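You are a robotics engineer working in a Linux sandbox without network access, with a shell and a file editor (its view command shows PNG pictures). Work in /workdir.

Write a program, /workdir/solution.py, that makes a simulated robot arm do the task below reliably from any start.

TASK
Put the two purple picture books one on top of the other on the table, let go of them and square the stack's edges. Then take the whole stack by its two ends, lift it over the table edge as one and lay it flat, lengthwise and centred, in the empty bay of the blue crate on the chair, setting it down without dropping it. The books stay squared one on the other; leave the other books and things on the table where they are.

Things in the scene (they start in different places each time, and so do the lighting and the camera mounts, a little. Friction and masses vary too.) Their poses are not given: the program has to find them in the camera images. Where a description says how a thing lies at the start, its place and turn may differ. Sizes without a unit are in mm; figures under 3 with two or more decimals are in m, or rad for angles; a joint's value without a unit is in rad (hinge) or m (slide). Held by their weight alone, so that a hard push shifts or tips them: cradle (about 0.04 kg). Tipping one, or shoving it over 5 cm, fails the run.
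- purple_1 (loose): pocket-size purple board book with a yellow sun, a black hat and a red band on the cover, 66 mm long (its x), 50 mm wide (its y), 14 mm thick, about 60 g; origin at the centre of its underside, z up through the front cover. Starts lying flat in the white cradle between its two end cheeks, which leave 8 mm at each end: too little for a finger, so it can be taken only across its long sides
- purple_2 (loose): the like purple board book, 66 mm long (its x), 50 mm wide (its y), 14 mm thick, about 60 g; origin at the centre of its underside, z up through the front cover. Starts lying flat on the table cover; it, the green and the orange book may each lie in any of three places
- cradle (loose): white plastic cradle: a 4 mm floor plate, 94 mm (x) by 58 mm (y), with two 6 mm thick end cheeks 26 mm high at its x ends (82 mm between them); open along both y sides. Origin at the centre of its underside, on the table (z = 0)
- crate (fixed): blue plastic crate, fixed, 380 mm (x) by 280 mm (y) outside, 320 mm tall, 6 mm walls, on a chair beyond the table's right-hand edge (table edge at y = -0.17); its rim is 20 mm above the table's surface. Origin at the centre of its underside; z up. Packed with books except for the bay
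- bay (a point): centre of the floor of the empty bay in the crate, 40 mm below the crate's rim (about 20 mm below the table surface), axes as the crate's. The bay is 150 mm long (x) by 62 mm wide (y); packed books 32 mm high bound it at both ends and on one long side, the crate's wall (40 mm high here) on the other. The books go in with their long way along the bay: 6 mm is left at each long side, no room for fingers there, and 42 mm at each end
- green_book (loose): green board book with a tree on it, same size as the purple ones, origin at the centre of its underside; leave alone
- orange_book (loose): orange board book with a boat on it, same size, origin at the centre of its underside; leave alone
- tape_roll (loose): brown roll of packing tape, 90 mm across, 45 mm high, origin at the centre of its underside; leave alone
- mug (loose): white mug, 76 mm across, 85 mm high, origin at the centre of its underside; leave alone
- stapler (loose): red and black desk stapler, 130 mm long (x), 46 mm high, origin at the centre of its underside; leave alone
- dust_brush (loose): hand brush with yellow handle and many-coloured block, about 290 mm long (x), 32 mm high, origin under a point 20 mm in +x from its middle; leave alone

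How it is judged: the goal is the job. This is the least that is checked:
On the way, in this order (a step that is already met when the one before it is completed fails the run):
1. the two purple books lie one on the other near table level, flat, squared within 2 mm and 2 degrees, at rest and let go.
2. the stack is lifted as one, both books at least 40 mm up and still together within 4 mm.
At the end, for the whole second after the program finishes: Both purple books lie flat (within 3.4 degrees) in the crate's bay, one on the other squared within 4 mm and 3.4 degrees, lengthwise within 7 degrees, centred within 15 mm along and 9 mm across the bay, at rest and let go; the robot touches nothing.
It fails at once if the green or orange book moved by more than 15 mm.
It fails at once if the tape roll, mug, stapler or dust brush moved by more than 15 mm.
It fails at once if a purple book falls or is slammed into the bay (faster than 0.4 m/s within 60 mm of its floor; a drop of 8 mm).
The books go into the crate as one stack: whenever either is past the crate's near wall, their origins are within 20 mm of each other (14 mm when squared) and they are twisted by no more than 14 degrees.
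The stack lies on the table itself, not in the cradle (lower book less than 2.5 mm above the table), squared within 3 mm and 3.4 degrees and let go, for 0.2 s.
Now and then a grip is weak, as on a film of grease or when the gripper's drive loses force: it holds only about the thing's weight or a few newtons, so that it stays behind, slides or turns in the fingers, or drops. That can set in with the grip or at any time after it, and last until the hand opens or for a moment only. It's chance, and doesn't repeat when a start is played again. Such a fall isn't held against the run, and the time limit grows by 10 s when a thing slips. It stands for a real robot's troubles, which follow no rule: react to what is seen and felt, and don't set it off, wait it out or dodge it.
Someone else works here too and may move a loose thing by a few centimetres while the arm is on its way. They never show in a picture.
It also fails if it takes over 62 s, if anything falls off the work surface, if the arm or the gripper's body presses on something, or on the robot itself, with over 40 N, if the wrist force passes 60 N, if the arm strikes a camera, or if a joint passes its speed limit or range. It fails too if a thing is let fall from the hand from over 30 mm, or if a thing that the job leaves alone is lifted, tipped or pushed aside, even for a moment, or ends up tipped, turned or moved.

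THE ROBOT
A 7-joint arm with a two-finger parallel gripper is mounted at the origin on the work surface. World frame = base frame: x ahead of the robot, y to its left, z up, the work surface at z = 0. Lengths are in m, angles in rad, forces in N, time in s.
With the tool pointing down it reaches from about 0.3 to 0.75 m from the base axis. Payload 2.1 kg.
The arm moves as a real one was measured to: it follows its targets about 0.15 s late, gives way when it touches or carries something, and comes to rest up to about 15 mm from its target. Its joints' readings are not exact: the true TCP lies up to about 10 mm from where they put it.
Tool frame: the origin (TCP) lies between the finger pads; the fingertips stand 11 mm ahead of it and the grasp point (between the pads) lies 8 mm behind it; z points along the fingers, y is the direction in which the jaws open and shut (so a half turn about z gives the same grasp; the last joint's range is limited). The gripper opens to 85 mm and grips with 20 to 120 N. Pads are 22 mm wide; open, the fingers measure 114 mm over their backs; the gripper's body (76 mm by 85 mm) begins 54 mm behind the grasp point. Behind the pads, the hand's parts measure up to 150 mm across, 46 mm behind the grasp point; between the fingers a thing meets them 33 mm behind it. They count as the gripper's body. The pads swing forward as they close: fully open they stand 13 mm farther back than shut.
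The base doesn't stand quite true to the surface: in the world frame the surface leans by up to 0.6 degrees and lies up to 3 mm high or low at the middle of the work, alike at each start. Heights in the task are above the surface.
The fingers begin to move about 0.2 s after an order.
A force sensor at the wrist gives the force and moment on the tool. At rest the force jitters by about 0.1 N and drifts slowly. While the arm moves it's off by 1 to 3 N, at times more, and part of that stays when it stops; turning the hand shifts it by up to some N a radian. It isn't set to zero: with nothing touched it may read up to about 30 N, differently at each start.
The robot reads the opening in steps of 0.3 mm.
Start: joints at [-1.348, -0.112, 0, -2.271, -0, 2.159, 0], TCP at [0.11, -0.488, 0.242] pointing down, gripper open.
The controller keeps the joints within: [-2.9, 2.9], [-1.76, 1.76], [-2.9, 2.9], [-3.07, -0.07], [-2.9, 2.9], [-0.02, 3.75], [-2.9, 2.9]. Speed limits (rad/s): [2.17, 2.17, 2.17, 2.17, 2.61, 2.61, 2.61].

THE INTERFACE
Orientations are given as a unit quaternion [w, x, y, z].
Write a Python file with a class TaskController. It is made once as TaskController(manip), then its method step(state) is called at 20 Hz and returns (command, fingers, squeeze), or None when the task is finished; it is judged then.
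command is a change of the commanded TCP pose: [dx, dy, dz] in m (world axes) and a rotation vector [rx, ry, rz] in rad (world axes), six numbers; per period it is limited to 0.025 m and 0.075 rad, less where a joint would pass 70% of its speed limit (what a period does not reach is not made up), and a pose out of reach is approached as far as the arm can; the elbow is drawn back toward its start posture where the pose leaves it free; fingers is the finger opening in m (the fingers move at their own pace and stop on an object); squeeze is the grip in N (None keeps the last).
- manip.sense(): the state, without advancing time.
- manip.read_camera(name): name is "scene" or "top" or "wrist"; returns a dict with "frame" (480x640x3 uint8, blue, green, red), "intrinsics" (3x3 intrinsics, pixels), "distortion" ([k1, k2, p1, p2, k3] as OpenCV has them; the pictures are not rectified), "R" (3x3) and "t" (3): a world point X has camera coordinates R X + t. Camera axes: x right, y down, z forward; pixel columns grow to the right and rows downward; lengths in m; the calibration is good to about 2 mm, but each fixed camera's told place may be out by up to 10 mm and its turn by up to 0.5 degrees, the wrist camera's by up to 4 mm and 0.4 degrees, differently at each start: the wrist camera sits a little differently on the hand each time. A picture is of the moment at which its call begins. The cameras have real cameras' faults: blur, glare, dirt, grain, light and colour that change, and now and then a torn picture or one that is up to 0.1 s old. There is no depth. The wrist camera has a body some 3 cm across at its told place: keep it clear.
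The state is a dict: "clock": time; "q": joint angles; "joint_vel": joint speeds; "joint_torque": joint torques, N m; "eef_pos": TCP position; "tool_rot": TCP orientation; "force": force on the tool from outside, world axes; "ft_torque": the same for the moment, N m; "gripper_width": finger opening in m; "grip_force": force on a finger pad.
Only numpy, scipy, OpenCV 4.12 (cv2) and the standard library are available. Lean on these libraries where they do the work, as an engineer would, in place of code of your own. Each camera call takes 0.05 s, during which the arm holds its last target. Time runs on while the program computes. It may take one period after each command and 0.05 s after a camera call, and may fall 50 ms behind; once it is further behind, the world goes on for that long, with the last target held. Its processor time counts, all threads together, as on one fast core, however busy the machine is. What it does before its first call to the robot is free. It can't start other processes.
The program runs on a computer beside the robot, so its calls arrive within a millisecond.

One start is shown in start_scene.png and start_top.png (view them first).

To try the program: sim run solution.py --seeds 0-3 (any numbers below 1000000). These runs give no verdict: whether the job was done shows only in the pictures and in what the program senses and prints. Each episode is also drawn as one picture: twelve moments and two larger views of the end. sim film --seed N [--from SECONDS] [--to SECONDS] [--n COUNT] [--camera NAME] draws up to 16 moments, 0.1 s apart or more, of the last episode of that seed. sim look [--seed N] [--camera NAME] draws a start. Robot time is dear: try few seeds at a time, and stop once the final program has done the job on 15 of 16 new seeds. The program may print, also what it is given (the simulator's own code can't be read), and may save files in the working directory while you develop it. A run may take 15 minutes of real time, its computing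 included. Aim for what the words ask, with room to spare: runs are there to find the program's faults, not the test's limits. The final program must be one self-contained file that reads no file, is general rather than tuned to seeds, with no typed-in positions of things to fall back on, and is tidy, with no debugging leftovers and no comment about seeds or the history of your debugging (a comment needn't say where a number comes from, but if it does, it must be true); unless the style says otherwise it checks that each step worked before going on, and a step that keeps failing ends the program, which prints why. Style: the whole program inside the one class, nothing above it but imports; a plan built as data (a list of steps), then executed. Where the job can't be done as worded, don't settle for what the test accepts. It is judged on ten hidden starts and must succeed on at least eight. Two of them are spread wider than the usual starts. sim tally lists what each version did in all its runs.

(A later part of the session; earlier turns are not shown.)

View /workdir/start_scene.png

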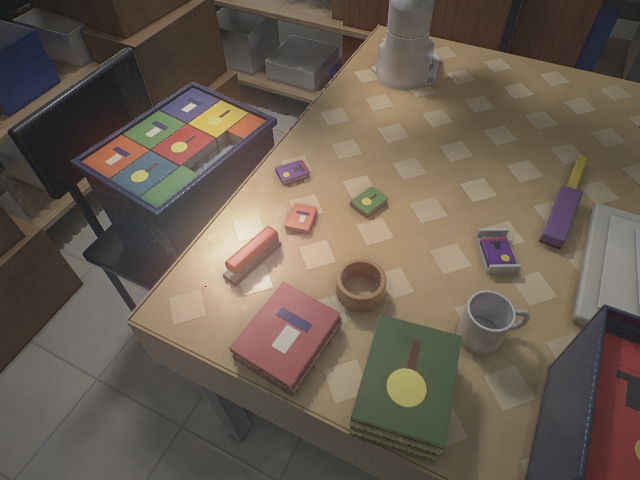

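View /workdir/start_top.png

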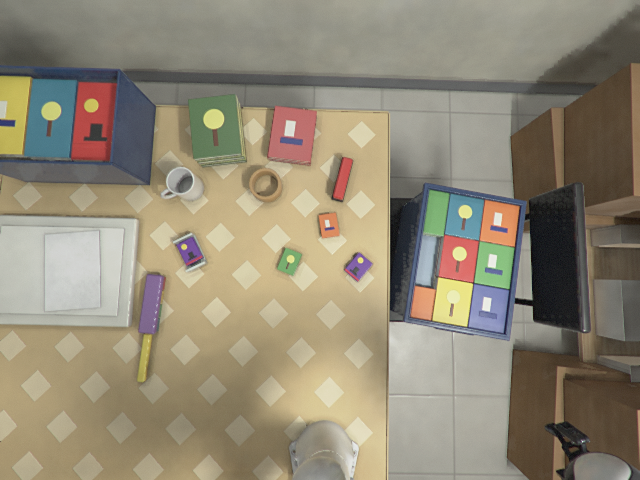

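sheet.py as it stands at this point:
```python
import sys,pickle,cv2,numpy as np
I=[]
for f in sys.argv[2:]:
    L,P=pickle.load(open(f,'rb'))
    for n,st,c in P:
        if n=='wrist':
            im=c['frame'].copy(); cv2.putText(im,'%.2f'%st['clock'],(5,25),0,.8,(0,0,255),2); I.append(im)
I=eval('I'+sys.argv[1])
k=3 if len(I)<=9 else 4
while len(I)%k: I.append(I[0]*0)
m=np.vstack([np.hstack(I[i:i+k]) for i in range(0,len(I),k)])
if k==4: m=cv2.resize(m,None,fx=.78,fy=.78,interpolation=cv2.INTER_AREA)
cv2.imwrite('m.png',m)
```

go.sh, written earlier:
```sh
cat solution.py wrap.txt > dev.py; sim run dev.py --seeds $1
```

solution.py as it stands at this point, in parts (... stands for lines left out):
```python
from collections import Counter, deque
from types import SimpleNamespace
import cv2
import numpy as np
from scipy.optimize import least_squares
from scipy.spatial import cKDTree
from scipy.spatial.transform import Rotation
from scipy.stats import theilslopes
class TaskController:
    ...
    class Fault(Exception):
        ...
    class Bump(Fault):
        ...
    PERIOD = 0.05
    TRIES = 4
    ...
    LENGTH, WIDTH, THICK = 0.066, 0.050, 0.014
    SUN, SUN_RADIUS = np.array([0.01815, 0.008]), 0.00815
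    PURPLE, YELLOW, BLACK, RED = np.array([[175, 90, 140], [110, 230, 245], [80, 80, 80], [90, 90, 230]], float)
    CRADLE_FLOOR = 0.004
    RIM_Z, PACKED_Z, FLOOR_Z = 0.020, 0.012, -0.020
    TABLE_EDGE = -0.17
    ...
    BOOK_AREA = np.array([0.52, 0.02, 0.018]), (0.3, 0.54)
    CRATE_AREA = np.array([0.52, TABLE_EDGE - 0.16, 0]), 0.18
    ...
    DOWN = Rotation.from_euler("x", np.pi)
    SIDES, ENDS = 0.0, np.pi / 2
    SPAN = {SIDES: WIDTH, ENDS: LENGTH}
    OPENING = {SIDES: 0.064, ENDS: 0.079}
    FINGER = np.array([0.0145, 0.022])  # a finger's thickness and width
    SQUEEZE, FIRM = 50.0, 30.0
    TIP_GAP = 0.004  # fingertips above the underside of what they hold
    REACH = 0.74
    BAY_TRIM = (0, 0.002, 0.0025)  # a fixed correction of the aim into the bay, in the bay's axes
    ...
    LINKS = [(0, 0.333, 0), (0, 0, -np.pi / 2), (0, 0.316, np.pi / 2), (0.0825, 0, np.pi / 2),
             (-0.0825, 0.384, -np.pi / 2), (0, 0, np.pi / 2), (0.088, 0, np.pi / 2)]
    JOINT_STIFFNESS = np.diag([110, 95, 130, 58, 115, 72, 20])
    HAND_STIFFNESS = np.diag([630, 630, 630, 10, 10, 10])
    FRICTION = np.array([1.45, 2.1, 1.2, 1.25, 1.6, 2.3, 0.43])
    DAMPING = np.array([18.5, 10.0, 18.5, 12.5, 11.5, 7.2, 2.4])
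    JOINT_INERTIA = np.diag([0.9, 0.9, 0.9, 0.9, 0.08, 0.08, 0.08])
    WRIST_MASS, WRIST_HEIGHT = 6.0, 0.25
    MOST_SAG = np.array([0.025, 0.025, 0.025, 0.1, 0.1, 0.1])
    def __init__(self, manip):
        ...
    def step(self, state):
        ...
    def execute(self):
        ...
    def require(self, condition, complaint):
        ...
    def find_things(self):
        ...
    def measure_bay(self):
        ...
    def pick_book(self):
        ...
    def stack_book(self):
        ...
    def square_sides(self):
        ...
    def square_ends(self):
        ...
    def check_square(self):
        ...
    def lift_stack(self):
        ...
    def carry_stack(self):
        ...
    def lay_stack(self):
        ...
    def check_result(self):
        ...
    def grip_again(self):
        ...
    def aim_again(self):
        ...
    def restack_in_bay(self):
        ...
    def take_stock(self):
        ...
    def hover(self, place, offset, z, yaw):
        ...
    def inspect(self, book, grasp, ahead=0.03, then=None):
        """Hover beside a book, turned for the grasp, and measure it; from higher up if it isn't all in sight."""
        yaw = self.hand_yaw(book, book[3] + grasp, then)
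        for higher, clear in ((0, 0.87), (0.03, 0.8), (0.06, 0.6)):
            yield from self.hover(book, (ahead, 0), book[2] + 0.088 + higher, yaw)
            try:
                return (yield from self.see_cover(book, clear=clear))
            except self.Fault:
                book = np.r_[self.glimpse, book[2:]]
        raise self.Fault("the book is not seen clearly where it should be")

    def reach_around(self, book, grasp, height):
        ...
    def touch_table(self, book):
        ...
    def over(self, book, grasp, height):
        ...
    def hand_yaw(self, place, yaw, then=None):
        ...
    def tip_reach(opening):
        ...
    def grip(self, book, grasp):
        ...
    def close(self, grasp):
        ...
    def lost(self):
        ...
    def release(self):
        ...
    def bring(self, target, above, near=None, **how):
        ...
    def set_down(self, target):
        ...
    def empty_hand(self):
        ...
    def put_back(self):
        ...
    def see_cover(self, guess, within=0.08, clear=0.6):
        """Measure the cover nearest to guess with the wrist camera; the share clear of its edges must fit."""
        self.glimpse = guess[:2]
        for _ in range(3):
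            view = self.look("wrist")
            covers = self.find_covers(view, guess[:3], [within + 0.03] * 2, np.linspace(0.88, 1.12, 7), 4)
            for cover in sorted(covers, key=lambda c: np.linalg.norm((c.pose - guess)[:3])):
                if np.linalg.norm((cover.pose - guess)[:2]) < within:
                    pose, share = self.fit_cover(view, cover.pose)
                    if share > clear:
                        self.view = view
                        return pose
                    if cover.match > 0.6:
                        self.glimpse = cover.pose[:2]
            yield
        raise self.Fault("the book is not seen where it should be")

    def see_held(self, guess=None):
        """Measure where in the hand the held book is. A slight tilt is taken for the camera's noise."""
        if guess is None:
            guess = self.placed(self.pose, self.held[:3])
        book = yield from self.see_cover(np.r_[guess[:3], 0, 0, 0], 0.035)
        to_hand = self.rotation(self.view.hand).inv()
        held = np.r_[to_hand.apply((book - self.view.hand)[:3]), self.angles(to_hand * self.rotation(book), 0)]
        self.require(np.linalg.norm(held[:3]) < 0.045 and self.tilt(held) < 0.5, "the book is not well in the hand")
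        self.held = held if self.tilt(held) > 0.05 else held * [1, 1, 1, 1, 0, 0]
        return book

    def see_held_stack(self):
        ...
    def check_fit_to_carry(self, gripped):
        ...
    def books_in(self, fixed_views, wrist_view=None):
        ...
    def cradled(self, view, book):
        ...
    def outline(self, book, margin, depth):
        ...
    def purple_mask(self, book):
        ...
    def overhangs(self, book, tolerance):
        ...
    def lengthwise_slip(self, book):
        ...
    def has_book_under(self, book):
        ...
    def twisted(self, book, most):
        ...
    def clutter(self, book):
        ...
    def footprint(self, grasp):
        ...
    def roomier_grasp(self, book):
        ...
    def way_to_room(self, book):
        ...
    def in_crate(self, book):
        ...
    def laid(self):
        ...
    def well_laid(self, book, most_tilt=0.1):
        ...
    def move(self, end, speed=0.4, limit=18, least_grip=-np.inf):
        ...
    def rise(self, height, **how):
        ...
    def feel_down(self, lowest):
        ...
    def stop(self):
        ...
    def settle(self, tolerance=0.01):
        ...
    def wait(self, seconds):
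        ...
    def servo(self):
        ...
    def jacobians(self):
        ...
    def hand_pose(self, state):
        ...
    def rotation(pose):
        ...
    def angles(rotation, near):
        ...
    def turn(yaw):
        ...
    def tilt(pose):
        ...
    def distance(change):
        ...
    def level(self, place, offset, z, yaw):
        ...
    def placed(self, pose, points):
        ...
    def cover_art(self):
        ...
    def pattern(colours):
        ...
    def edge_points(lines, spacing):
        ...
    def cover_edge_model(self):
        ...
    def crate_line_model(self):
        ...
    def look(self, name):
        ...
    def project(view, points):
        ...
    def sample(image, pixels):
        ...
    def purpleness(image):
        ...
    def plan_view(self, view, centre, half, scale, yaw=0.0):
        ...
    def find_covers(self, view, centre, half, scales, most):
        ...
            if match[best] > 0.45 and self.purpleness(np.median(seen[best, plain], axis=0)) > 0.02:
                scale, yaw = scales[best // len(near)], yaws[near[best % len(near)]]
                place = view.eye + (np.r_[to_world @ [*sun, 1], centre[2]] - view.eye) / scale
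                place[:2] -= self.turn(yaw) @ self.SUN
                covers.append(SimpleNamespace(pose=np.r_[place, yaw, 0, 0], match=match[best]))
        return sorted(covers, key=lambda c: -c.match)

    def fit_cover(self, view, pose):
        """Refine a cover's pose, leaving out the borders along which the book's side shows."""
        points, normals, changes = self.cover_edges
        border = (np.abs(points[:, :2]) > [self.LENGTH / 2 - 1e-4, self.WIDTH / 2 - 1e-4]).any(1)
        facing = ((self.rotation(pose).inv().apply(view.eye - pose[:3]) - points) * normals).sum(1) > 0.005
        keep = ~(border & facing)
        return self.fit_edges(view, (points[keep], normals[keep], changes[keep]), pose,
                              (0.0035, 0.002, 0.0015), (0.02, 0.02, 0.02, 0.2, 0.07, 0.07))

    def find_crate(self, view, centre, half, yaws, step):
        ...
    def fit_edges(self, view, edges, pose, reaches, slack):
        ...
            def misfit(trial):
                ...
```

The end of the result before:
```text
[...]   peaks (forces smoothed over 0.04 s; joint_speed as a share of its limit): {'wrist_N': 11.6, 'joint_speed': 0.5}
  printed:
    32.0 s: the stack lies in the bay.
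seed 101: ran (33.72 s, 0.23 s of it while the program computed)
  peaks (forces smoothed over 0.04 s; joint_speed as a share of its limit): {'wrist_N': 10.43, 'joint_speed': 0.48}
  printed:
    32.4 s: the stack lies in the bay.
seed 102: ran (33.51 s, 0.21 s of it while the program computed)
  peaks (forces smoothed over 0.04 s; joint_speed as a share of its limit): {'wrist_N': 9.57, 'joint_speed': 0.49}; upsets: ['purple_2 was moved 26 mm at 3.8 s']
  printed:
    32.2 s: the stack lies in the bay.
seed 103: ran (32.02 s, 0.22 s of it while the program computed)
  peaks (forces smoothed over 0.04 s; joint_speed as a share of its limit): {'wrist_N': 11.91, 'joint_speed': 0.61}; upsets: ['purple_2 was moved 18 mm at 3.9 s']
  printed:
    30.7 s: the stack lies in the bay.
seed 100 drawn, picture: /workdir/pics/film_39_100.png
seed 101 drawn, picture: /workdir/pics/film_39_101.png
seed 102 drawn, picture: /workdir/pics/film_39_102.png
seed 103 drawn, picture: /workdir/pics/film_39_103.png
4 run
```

```bash
cd /workdir && cat > ends.py <<'E'
import sys,glob,cv2,numpy as np
I=[]
for s in sys.argv[1:]:
    f=sorted(glob.glob(f'pics/film_*_{s}.png'),key=lambda f:int(f.split('_')[1]))[-1]
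    im=cv2.imread(f)[675:].copy(); cv2.putText(im,s,(10,60),0,1.2,(0,0,255),3); I.append(im)
m=np.vstack([np.hstack(I[i:i+2]) for i in range(0,len(I),2)])
cv2.imwrite('m.png',cv2.resize(m,None,fx=.82,fy=.82,interpolation=cv2.INTER_AREA))
E
python3 ends.py 100 101 102 103
```

View /workdir/m.png

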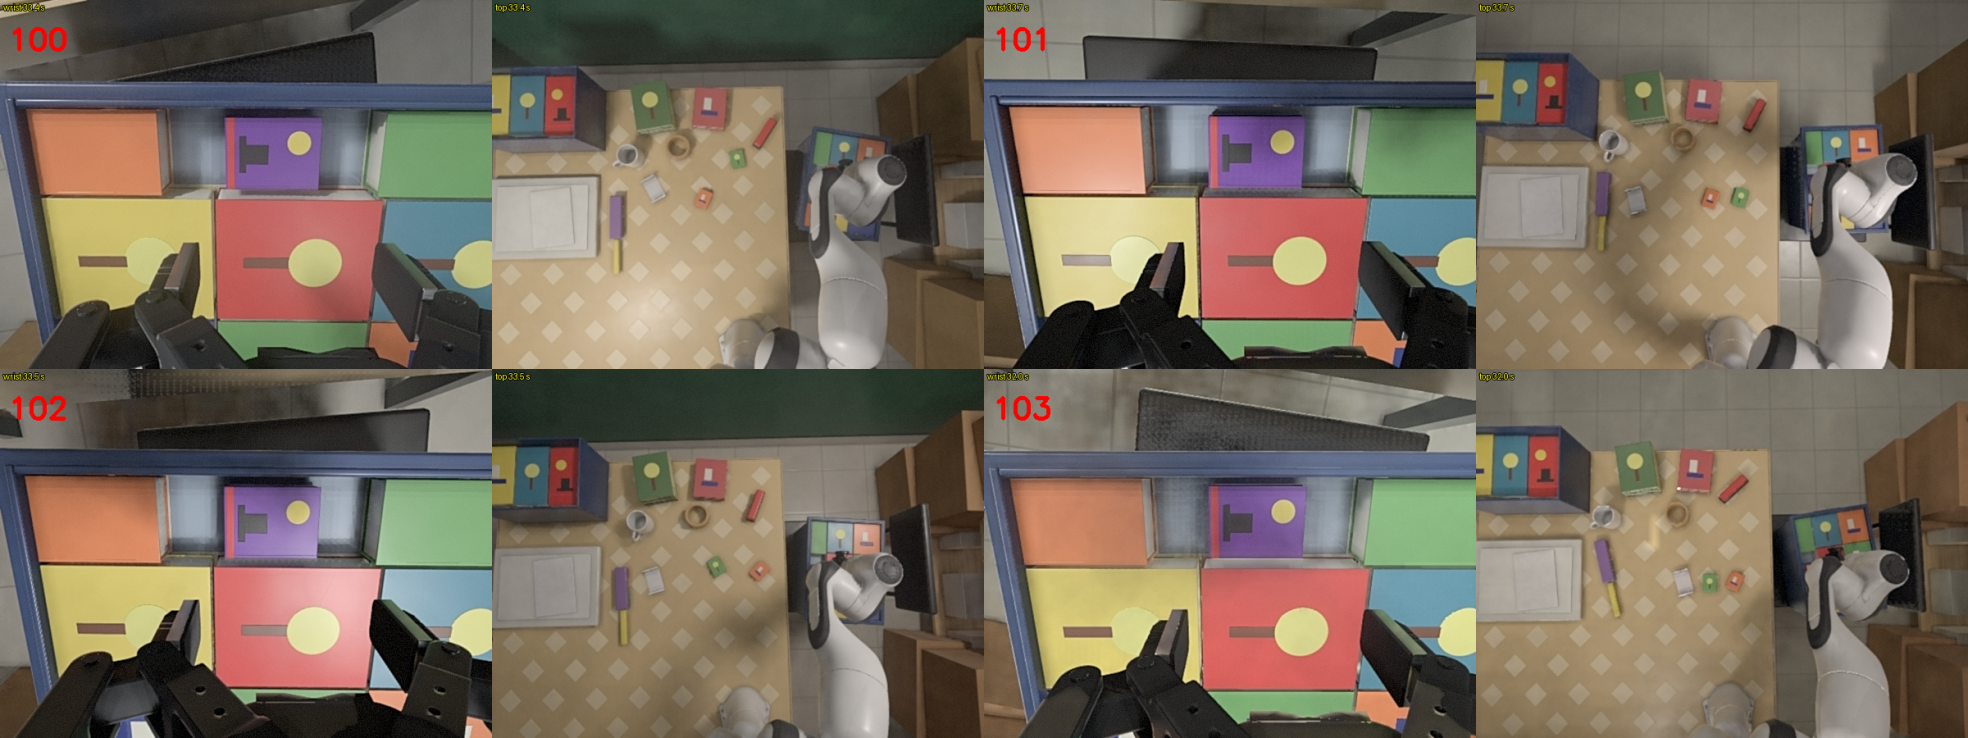

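```bash
cd /workdir && sim run solution.py --seeds 104-107 | grep -v drawn; python3 ends.py 104 105 106 107
```

View /workdir/m.png

```text
seed 104: ran (32.76 s, 0.21 s of it while the program computed)
  peaks (forces smoothed over 0.04 s; joint_speed as a share of its limit): {'wrist_N': 11.71, 'joint_speed': 0.5}
  printed:
    31.4 s: the stack lies in the bay.
seed 105: ran (32.07 s, 0.38 s of it while the program computed)
  peaks (forces smoothed over 0.04 s; joint_speed as a share of its limit): {'wrist_N': 10.21, 'joint_speed': 0.38}; upsets: ['purple_2 was moved 29 mm at 5.7 s']
  printed:
    2.9 s: step 'measure bay' failed: the bay's edges are not clear in the picture
    11.2 s: step 'pick' failed: the book is not seen where it should be
    17.1 s: step 'pick' failed: the book is not seen where it should be
    23.1 s: step 'pick' failed: the book is not seen where it should be
    29.4 s: step 'pick' failed: the book is not seen where it should be
    Giving up: step 'pick' failed 4 times, last because the book is not seen where it should be.
seed 106: ran (35.58 s, 0.23 s of it while the program computed)
  peaks (forces smoothed over 0.04 s; joint_speed as a share of its limit): {'wrist_N': 12.88, 'joint_speed': 0.52}
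  printed:
    34.2 s: the stack lies in the bay.
seed 107: ran (33.67 s, 0.42 s of it while the program computed)
  peaks (forces smoothed over 0.04 s; joint_speed as a share of its limit): {'wrist_N': 11.36, 'joint_speed': 0.6}
  printed:
    32.3 s: the stack lies in the bay.
4 run
```

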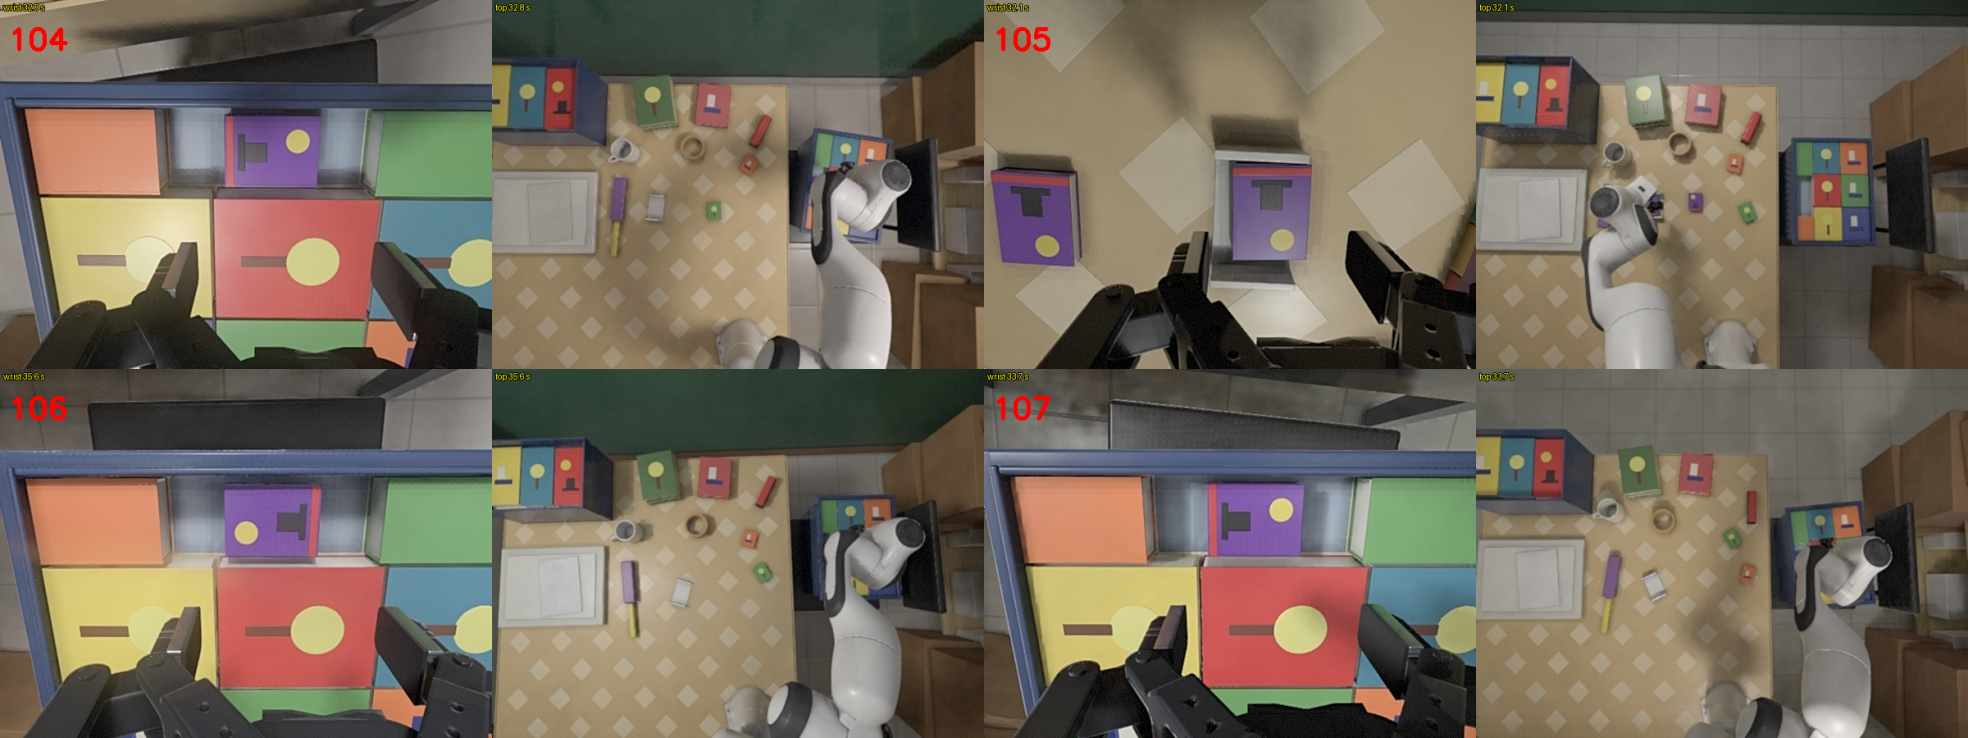

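```bash
cd /workdir && sh go.sh 105; cat off.py; python3 sheet.py '[:12]' $(ls -t d/r* | head -1)
```

View /workdir/m.png

```text
seed 105: ran (32.0 s, 0.6 s of it while the program computed)
  peaks (forces smoothed over 0.04 s; joint_speed as a share of its limit): {'wrist_N': 10.31, 'joint_speed': 0.38}; upsets: ['purple_2 was moved 29 mm at 5.9 s']
  printed:
    3.1 s: step 'measure bay' failed: the bay's edges are not clear in the picture
    11.4 s: step 'pick' failed: the book is not seen where it should be
    17.3 s: step 'pick' failed: the book is not seen where it should be
    23.3 s: step 'pick' failed: the book is not seen where it should be
    29.4 s: step 'pick' failed: the book is not seen where it should be
    Giving up: step 'pick' failed 4 times, last because the book is not seen where it should be.
    find@0.0 measure bay@0.1 measure bay@3.1 pick@4.4 take stock@11.4 pick@13.2 take stock@17.3 pick@19.1 take stock@23.3 pick@25.7
    bias None -0.0019021187439452053 minshare 0.00 d/r1799218319576634805.pkl
seed 105 drawn, picture: /workdir/pics/film_44_105.png
1 run
from u import *; import glob,time,sys
from solution import TaskController as T
np.set_printoptions(precision=4,suppress=True,linewidth=200)
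class M:
    def sense(s): return s.st
    def read_camera(s,n): return s.c
m=M(); t=T(m)
def view(n,st,c): m.st=st;m.c=c; return t.look(n)
```

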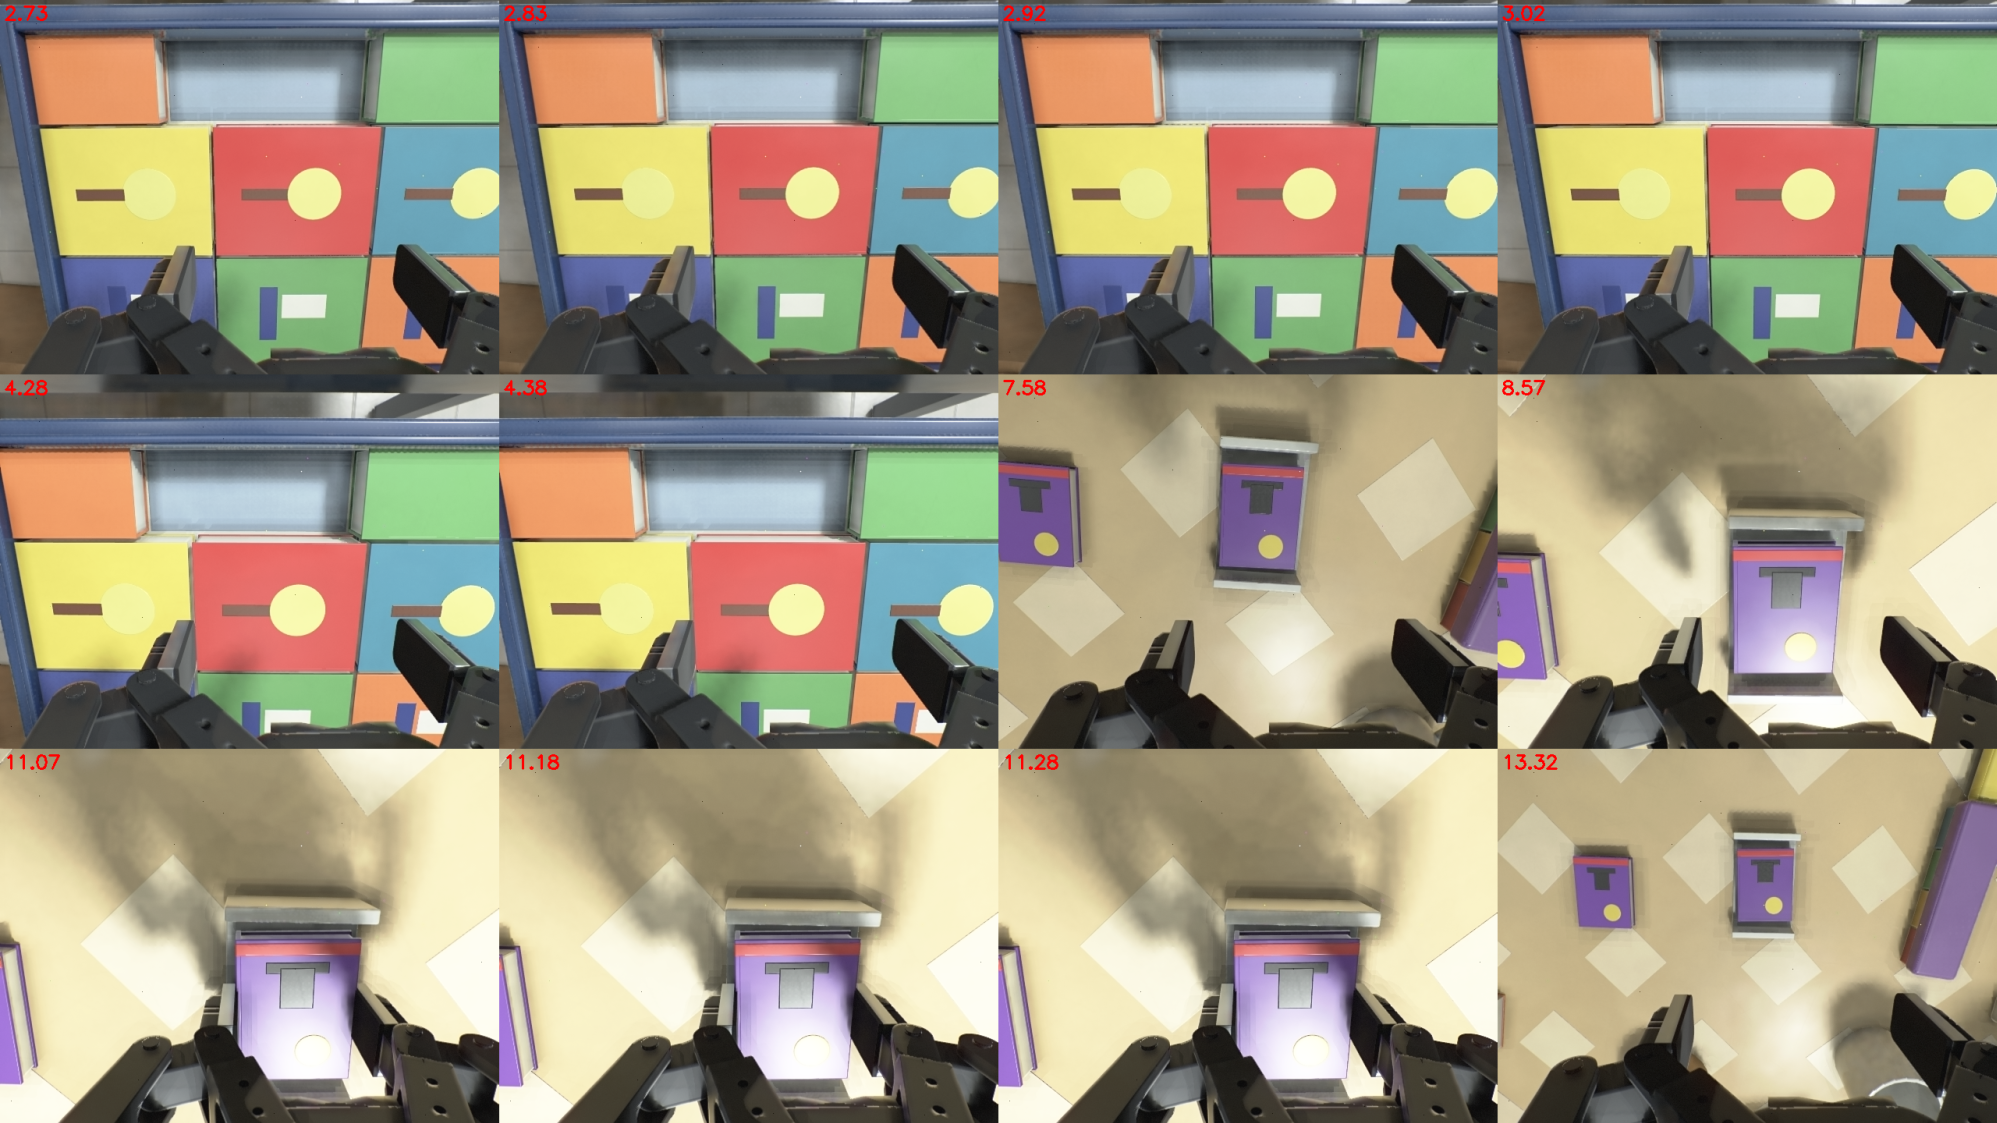

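```bash
cd /workdir && cat > t14.py <<'E'
from off import *
L,P=pickle.load(open('d/r1799218319576634805.pkl','rb'))
rng=np.random.default_rng(0); last=None
def fit(v,pose,reaches):
    points, normals, changes = t.cover_edges
    border = (np.abs(points[:, :2]) > [t.LENGTH / 2 - 1e-4, t.WIDTH / 2 - 1e-4]).any(1)
    facing = ((t.rotation(pose).inv().apply(v.eye - pose[:3]) - points) * normals).sum(1) > 0.005
    keep = ~(border & facing)
    return t.fit_edges(v,(points[keep], normals[keep], changes[keep]),pose,reaches,(0.02, 0.02, 0.02, 0.2, 0.07, 0.07))
for n,s,c in P[8:]:
    if n!='wrist' or s['eef_pos'][2]>.15: continue
    t.pose=None;v=view(n,s,c)
    cs=t.find_covers(v,np.r_[s['eef_pos'][:2],.02],(.08,.08),np.linspace(.88,1.12,7),4)
    print('%.1f z%.0f'%(s['clock'],1e3*s['eef_pos'][2]),[round(k.match,2) for k in cs],end=' ')
    if cs: last,q=t.fit_cover(v,cs[0].pose); print(last,round(q,2))
    else:
        print()
        for R in ((.0035,.002,.0015),(.007,.0035,.002,.0015)):
            p,q=fit(v,last,R); print('   ',p,round(q,2), [round(fit(v,last+rng.uniform(-1,1,6)*[.005,.005,.004,.04,0,0],R)[1],2) for _ in range(10)], 'flip',fit(v,last+[0,0,0,np.pi,0,0],R)[1])
E
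python3 t14.py
```

```text
7.6 z106 [np.float64(0.93)] [ 0.4884  0.2874  0.0236  0.0579 -0.0038 -0.0061] 1.0
8.6 z40 [np.float64(0.74)] [ 0.4875  0.2879  0.024   0.0596 -0.0105  0.0085] 0.94
11.1 z20 [] 
    [ 0.4873  0.2913  0.0238  0.07   -0.039  -0.0006] 0.7 [np.float64(0.34), np.float64(0.7), 0.0, np.float64(0.47), np.float64(0.3), np.float64(0.35), np.float64(0.7), np.float64(0.32), np.float64(0.69), np.float64(0.34)] flip 0.3333333333333333
    [ 0.4873  0.2913  0.0238  0.0701 -0.0394 -0.0011] 0.7 [np.float64(0.7), np.float64(0.7), np.float64(0.7), np.float64(0.7), np.float64(0.7), np.float64(0.7), np.float64(0.7), np.float64(0.7), np.float64(0.7), np.float64(0.7)] flip 0.3333333333333333
11.2 z20 [] 
    [ 0.4865  0.2907  0.023   0.0701 -0.0397  0.0008] 0.71 [np.float64(0.73), np.float64(0.25), np.float64(0.48), 0.0, np.float64(0.71), np.float64(0.16), 0.0, np.float64(0.71), np.float64(0.63), np.float64(0.28)] flip 0.32608695652173914
    [ 0.4866  0.2907  0.0228  0.0704 -0.0422  0.002 ] 0.71 [np.float64(0.71), np.float64(0.72), np.float64(0.71), np.float64(0.71), np.float64(0.71), np.float64(0.71), np.float64(0.71), np.float64(0.71), np.float64(0.71), np.float64(0.71)] flip 0.34057971014492755
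11.3 z20 [] 
    [ 0.4865  0.2906  0.0229  0.0695 -0.0377 -0.0043] 0.71 [np.float64(0.7), np.float64(0.71), np.float64(0.28), np.float64(0.5), np.float64(0.69), np.float64(0.7), np.float64(0.25), np.float64(0.28), np.float64(0.37), np.float64(0.71)] flip 0.3115942028985507
    [ 0.4864  0.2906  0.023   0.0695 -0.0374 -0.0044] 0.71 [np.float64(0.71), np.float64(0.71), np.float64(0.71), np.float64(0.71), np.float64(0.71), np.float64(0.71), np.float64(0.71), np.float64(0.71), np.float64(0.71), np.float64(0.7)] flip 0.30434782608695654
14.4 z115 [np.float64(0.93)] [ 0.4869  0.2893  0.0242  0.0697 -0.0075 -0.0144] 1.0
15.3 z44 [np.float64(0.75)] [ 0.486   0.2899  0.0243  0.0718 -0.0132  0.0083] 0.95
17.0 z22 [] 
    [ 0.4854  0.2929  0.0238  0.0797 -0.0364 -0.0023] 0.71 [np.float64(0.7), np.float64(0.34), np.float64(0.7), np.float64(0.72), np.float64(0.54), np.float64(0.55), np.float64(0.34), 0.0, np.float64(0.71), np.float64(0.25)] flip 0.32608695652173914
    [ 0.4854  0.293   0.0238  0.0797 -0.0362 -0.0027] 0.72 [np.float64(0.73), np.float64(0.72), np.float64(0.71), np.float64(0.7), np.float64(0.72), np.float64(0.71), np.float64(0.71), np.float64(0.72), np.float64(0.71), np.float64(0.71)] flip 0.3333333333333333
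17.1 z21 [] 
    [ 0.4846  0.2924  0.023   0.0799 -0.0358 -0.0028] 0.72 [np.float64(0.71), np.float64(0.69), np.float64(0.72), np.float64(0.71), np.float64(0.43), np.float64(0.53), np.float64(0.73), np.float64(0.31), np.float64(0.27), np.float64(0.34)] flip 0.34057971014492755
    [ 0.4846  0.2925  0.023   0.0799 -0.0369 -0.0049] 0.72 [np.float64(0.72), np.float64(0.73), np.float64(0.73), np.float64(0.73), np.float64(0.72), np.float64(0.71), np.float64(0.71), np.float64(0.73), np.float64(0.71), np.float64(0.72)] flip 0.3188405797101449
17.2 z21 [] 
    [ 0.4845  0.2924  0.0229  0.0796 -0.0366 -0.0057] 0.7 [np.float64(0.7), np.float64(0.7), np.float64(0.7), np.float64(0.71), 0.0, np.float64(0.71), np.float64(0.71), np.float64(0.26), np.float64(0.7), np.float64(0.69)] flip 0.34782608695652173
    [ 0.4845  0.2924  0.0229  0.0797 -0.036  -0.0053] 0.7 [np.float64(0.67), np.float64(0.71), np.float64(0.34), np.float64(0.7), np.float64(0.7), np.float64(0.71), np.float64(0.71), np.float64(0.7), np.float64(0.7), np.float64(0.7)] flip 0.30434782608695654
20.7 z110 [np.float64(0.92)] [ 0.4851  0.2912  0.024   0.082   0.0046 -0.0073] 1.0
21.7 z45 [np.float64(0.76)] [ 0.484   0.2917  0.0244  0.0819 -0.0154  0.0014] 0.94
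23.0 z23 [] 
    [0.4825 0.2908 0.0282 0.1151 0.0249 0.0512] 0.32 [np.float64(0.45), np.float64(0.26), np.float64(0.64), np.float64(0.71), np.float64(0.73), np.float64(0.73), np.float64(0.3), np.float64(0.6), np.float64(0.29), np.float64(0.3)] flip 0.0
    [ 0.484   0.2962  0.0238  0.087  -0.0381 -0.0097] 0.73 [np.float64(0.24), np.float64(0.73), np.float64(0.73), np.float64(0.73), np.float64(0.25), np.float64(0.73), np.float64(0.73), np.float64(0.73), np.float64(0.73), np.float64(0.73)] flip 0.427536231884058
23.1 z23 [] 
    [ 0.4831  0.2911  0.0262  0.1105 -0.0015  0.04  ] 0.33 [np.float64(0.81), np.float64(0.6), 0.0, np.float64(0.33), np.float64(0.72), np.float64(0.81), np.float64(0.6), np.float64(0.8), np.float64(0.8), np.float64(0.8)] flip 0.0
    [ 0.4835  0.2958  0.0243  0.089  -0.0308 -0.0051] 0.8 [np.float64(0.8), np.float64(0.25), np.float64(0.8), np.float64(0.27), np.float64(0.79), np.float64(0.79), np.float64(0.8), np.float64(0.35), np.float64(0.26), np.float64(0.8)] flip 0.463768115942029
23.2 z23 [] 
    [0.4823 0.2907 0.0278 0.1117 0.0194 0.0384] 0.34 [np.float64(0.48), np.float64(0.83), np.float64(0.83), np.float64(0.34), np.float64(0.83), np.float64(0.34), np.float64(0.19), np.float64(0.57), np.float64(0.19), np.float64(0.45)] flip 0.0
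    [ 0.4834  0.2958  0.0245  0.0889 -0.0287 -0.0056] 0.83 [np.float64(0.83), np.float64(0.29), np.float64(0.83), np.float64(0.83), np.float64(0.83), np.float64(0.83), np.float64(0.83), np.float64(0.83), np.float64(0.83), np.float64(0.83)] flip 0.463768115942029
26.9 z114 [np.float64(0.92)] [ 0.4836  0.2945  0.0242  0.0855 -0.0037 -0.0145] 1.0
27.8 z44 [np.float64(0.74)] [ 0.4824  0.295   0.0247  0.0862 -0.0181 -0.009 ] 0.96
29.1 z24 [] 
    [0.4812 0.2941 0.0279 0.1055 0.0156 0.0446] 0.3 [np.float64(0.29), np.float64(0.74), np.float64(0.71), np.float64(0.27), np.float64(0.32), 0.0, 0.0, np.float64(0.73), np.float64(0.35), 0.0] flip 0.0
    [ 0.4825  0.2997  0.0241  0.0899 -0.037  -0.004 ] 0.73 [np.float64(0.73), np.float64(0.73), np.float64(0.71), np.float64(0.27), np.float64(0.71), np.float64(0.73), np.float64(0.25), np.float64(0.73), np.float64(0.74), np.float64(0.71)] flip 0.39855072463768115
29.2 z23 [] 
    [0.481  0.2978 0.0273 0.1055 0.0085 0.0297] 0.52 [np.float64(0.31), np.float64(0.31), np.float64(0.68), np.float64(0.32), np.float64(0.69), np.float64(0.29), np.float64(0.32), np.float64(0.3), np.float64(0.19), np.float64(0.3)] flip 0.0
    [ 0.4824  0.2997  0.0239  0.09   -0.0379 -0.0063] 0.69 [np.float64(0.69), np.float64(0.68), np.float64(0.26), np.float64(0.7), np.float64(0.69), np.float64(0.25), np.float64(0.69), np.float64(0.69), np.float64(0.69), np.float64(0.7)] flip 0.35507246376811596
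29.3 z23 [] 
    [0.4808 0.2976 0.0277 0.1059 0.0136 0.0404] 0.52 [np.float64(0.15), 0.0, np.float64(0.48), np.float64(0.43), 0.0, np.float64(0.3), np.float64(0.69), np.float64(0.32), np.float64(0.68), np.float64(0.69)] flip 0.0
    [ 0.4823  0.2996  0.0241  0.0898 -0.0369 -0.0075] 0.68 [np.float64(0.68), np.float64(0.68), np.float64(0.68), np.float64(0.68), np.float64(0.7), np.float64(0.68), np.float64(0.68), np.float64(0.68), np.float64(0.68), np.float64(0.69)] flip 0.3695652173913043
```

```bash
cd /workdir && python3 - <<'E'
s=open('solution.py').read()
def rep(a,b):
    global s
    assert s.count(a)==1,a
    s=s.replace(a,b)
rep('''        """Hover beside a book, turned for the grasp, and measure it; from higher up if it isn't all in sight."""
''','''        """Hover by a book, turned for the grasp, and measure it; from elsewhere if it is partly hidden or glares."""
''')
rep('''        for higher, clear in ((0, 0.87), (0.03, 0.8), (0.06, 0.6)):
            yield from self.hover(book, (ahead, 0), book[2] + 0.088 + higher, yaw)
''','''        for higher, aside, clear in ((0, 0, 0.87), (0.03, 0.03, 0.8), (0.06, -0.03, 0.6)):
            yield from self.hover(book, (ahead, aside), book[2] + 0.088 + higher, yaw)
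''')
rep('''                        self.glimpse = cover.pose[:2]
            yield
''','''                        self.glimpse = cover.pose[:2]
            pose, share = self.fit_expected_cover(view, guess)
            if share > clear:
                self.view = view
                return pose
            yield
''')
rep('''            guess = self.placed(self.pose, self.held[:3])
        book = yield from self.see_cover(np.r_[guess[:3], 0, 0, 0], 0.035)
''','''            guess = np.r_[self.placed(self.pose, self.held[:3]), self.pose[3] + self.held[3], 0, 0]
        book = yield from self.see_cover(guess, 0.035)
''')
rep('''    def fit_cover(self, view, pose):
''','''    def fit_expected_cover(self, view, guess):
        """For when glare hides the sun: the best of the fits that start about where the cover should be."""
        starts = [self.level(guess, (0, y), guess[2], guess[3] + a) for y in (-0.005, 0, 0.005) for a in (0, np.pi)]
        return max((self.fit_cover(view, start, 0.007) for start in starts), key=lambda fit: fit[1])

    def fit_cover(self, view, pose, *wider_reaches):
''')
rep('''(0.0035, 0.002, 0.0015), (0.02''','''(*wider_reaches, 0.0035, 0.002, 0.0015), (0.02''')
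open('solution.py','w').write(s)
E
cat > t15.py <<'E'
from off import *
rng=np.random.default_rng(0); E=[];T0=0;N=0;far=[]
for f in sorted(glob.glob('d/r*'))[-14:]:
  L,P=pickle.load(open(f,'rb'))
  for n,s,c in P[4:]:
    if n!='wrist' or s['eef_pos'][2]>.14: continue
    t.pose=None;v=view(n,s,c)
    cs=t.find_covers(v,np.r_[s['eef_pos'][:2],s['eef_pos'][2]+.01 if s['grip_force'] else .025],(.08,.08),np.linspace(.88,1.12,7),4)
    if not cs: continue
    b,q=t.fit_cover(v,cs[0].pose)
    if q<.7: continue
    t0=time.process_time();p,r=t.fit_expected_cover(v,b+rng.uniform(-1,1,6)*[.005,.005,.003,.04,0,0]);T0+=time.process_time()-t0;N+=1
    E.append((r,np.linalg.norm((p-b)[:3])*1e3))
    a=rng.uniform(0,6.3);d=rng.uniform(.012,.05)
    p,r=t.fit_expected_cover(v,b+[d*np.cos(a),d*np.sin(a),0,rng.uniform(-.3,.3),0,0]); far.append((r,np.linalg.norm((p-b)[:3])*1e3))
E=np.array(E);far=np.array(far)
print(N,T0/N,'ok',(E[:,0]>.6).mean(),'wrong',E[(E[:,0]>.6)&(E[:,1]>1.5)],'far wrong',far[(far[:,0]>.55)&(far[:,1]>1.5)])
E
python3 t15.py
```

```text
63 0.16052427423809532 ok 1.0 wrong [] far wrong [[ 0.5901 11.2489]
 [ 0.5776  9.197 ]]
```

```bash
cd /workdir && python3 - <<'E'
s=open('solution.py').read()
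a='''view, guess)
            if share > clear:'''
assert s.count(a)==1
open('solution.py','w').write(s.replace(a,'''view, guess)
            if share > max(clear, 0.64):'''))
E
awk 'length>120{print FILENAME": "FNR}' solution.py; sh go.sh 105;  python3 sheet.py '[6:]' $(ls -t d/r* | head -1)
```

View /workdir/m.png

```text
seed 105: ran (33.44 s, 0.34 s of it while the program computed)
  peaks (forces smoothed over 0.04 s; joint_speed as a share of its limit): {'wrist_N': 11.67, 'joint_speed': 0.5}; upsets: ['purple_2 was moved 29 mm at 5.7 s']
  printed:
    2.9 s: step 'measure bay' failed: the bay's edges are not clear in the picture
    32.1 s: the stack lies in the bay.
    find@0.0 measure bay@0.1 measure bay@2.9 pick@4.2 [w48.7 [ 1.1  3.8  3.9  8.3 -0.  -0. ]] stack@11.6 [down True [ 0.6  0.  -0.5]] square sides@14.8 [w49.0 [-4.   3.3 15.7  4.  -0.  -0. ]] square ends@17.0 [w65.1 [   0.9    3.2   20.4 1569.7   -0.     0. ]] check square@22.7 lift@23.1 [w65.1 [   1.5    3.2   19.2 1568.6   -0.     0. ]] carry@24.8 lay@27.2 [down True [-0.3  0.1 -2.5]] check result@30.6 [FINAL [  0.3  -0.2  -2.3   2.2  -5.  -15.2]] [FINAL [  0.4  -1.7  -2.5   0.2  -4.8 -40.3]]
    bias 0.003838552894870211 -0.001907562867501691 minshare 0.00 d/r1799218512489623176.pkl
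seed 105 drawn, picture: /workdir/pics/film_45_105.png
1 run
```

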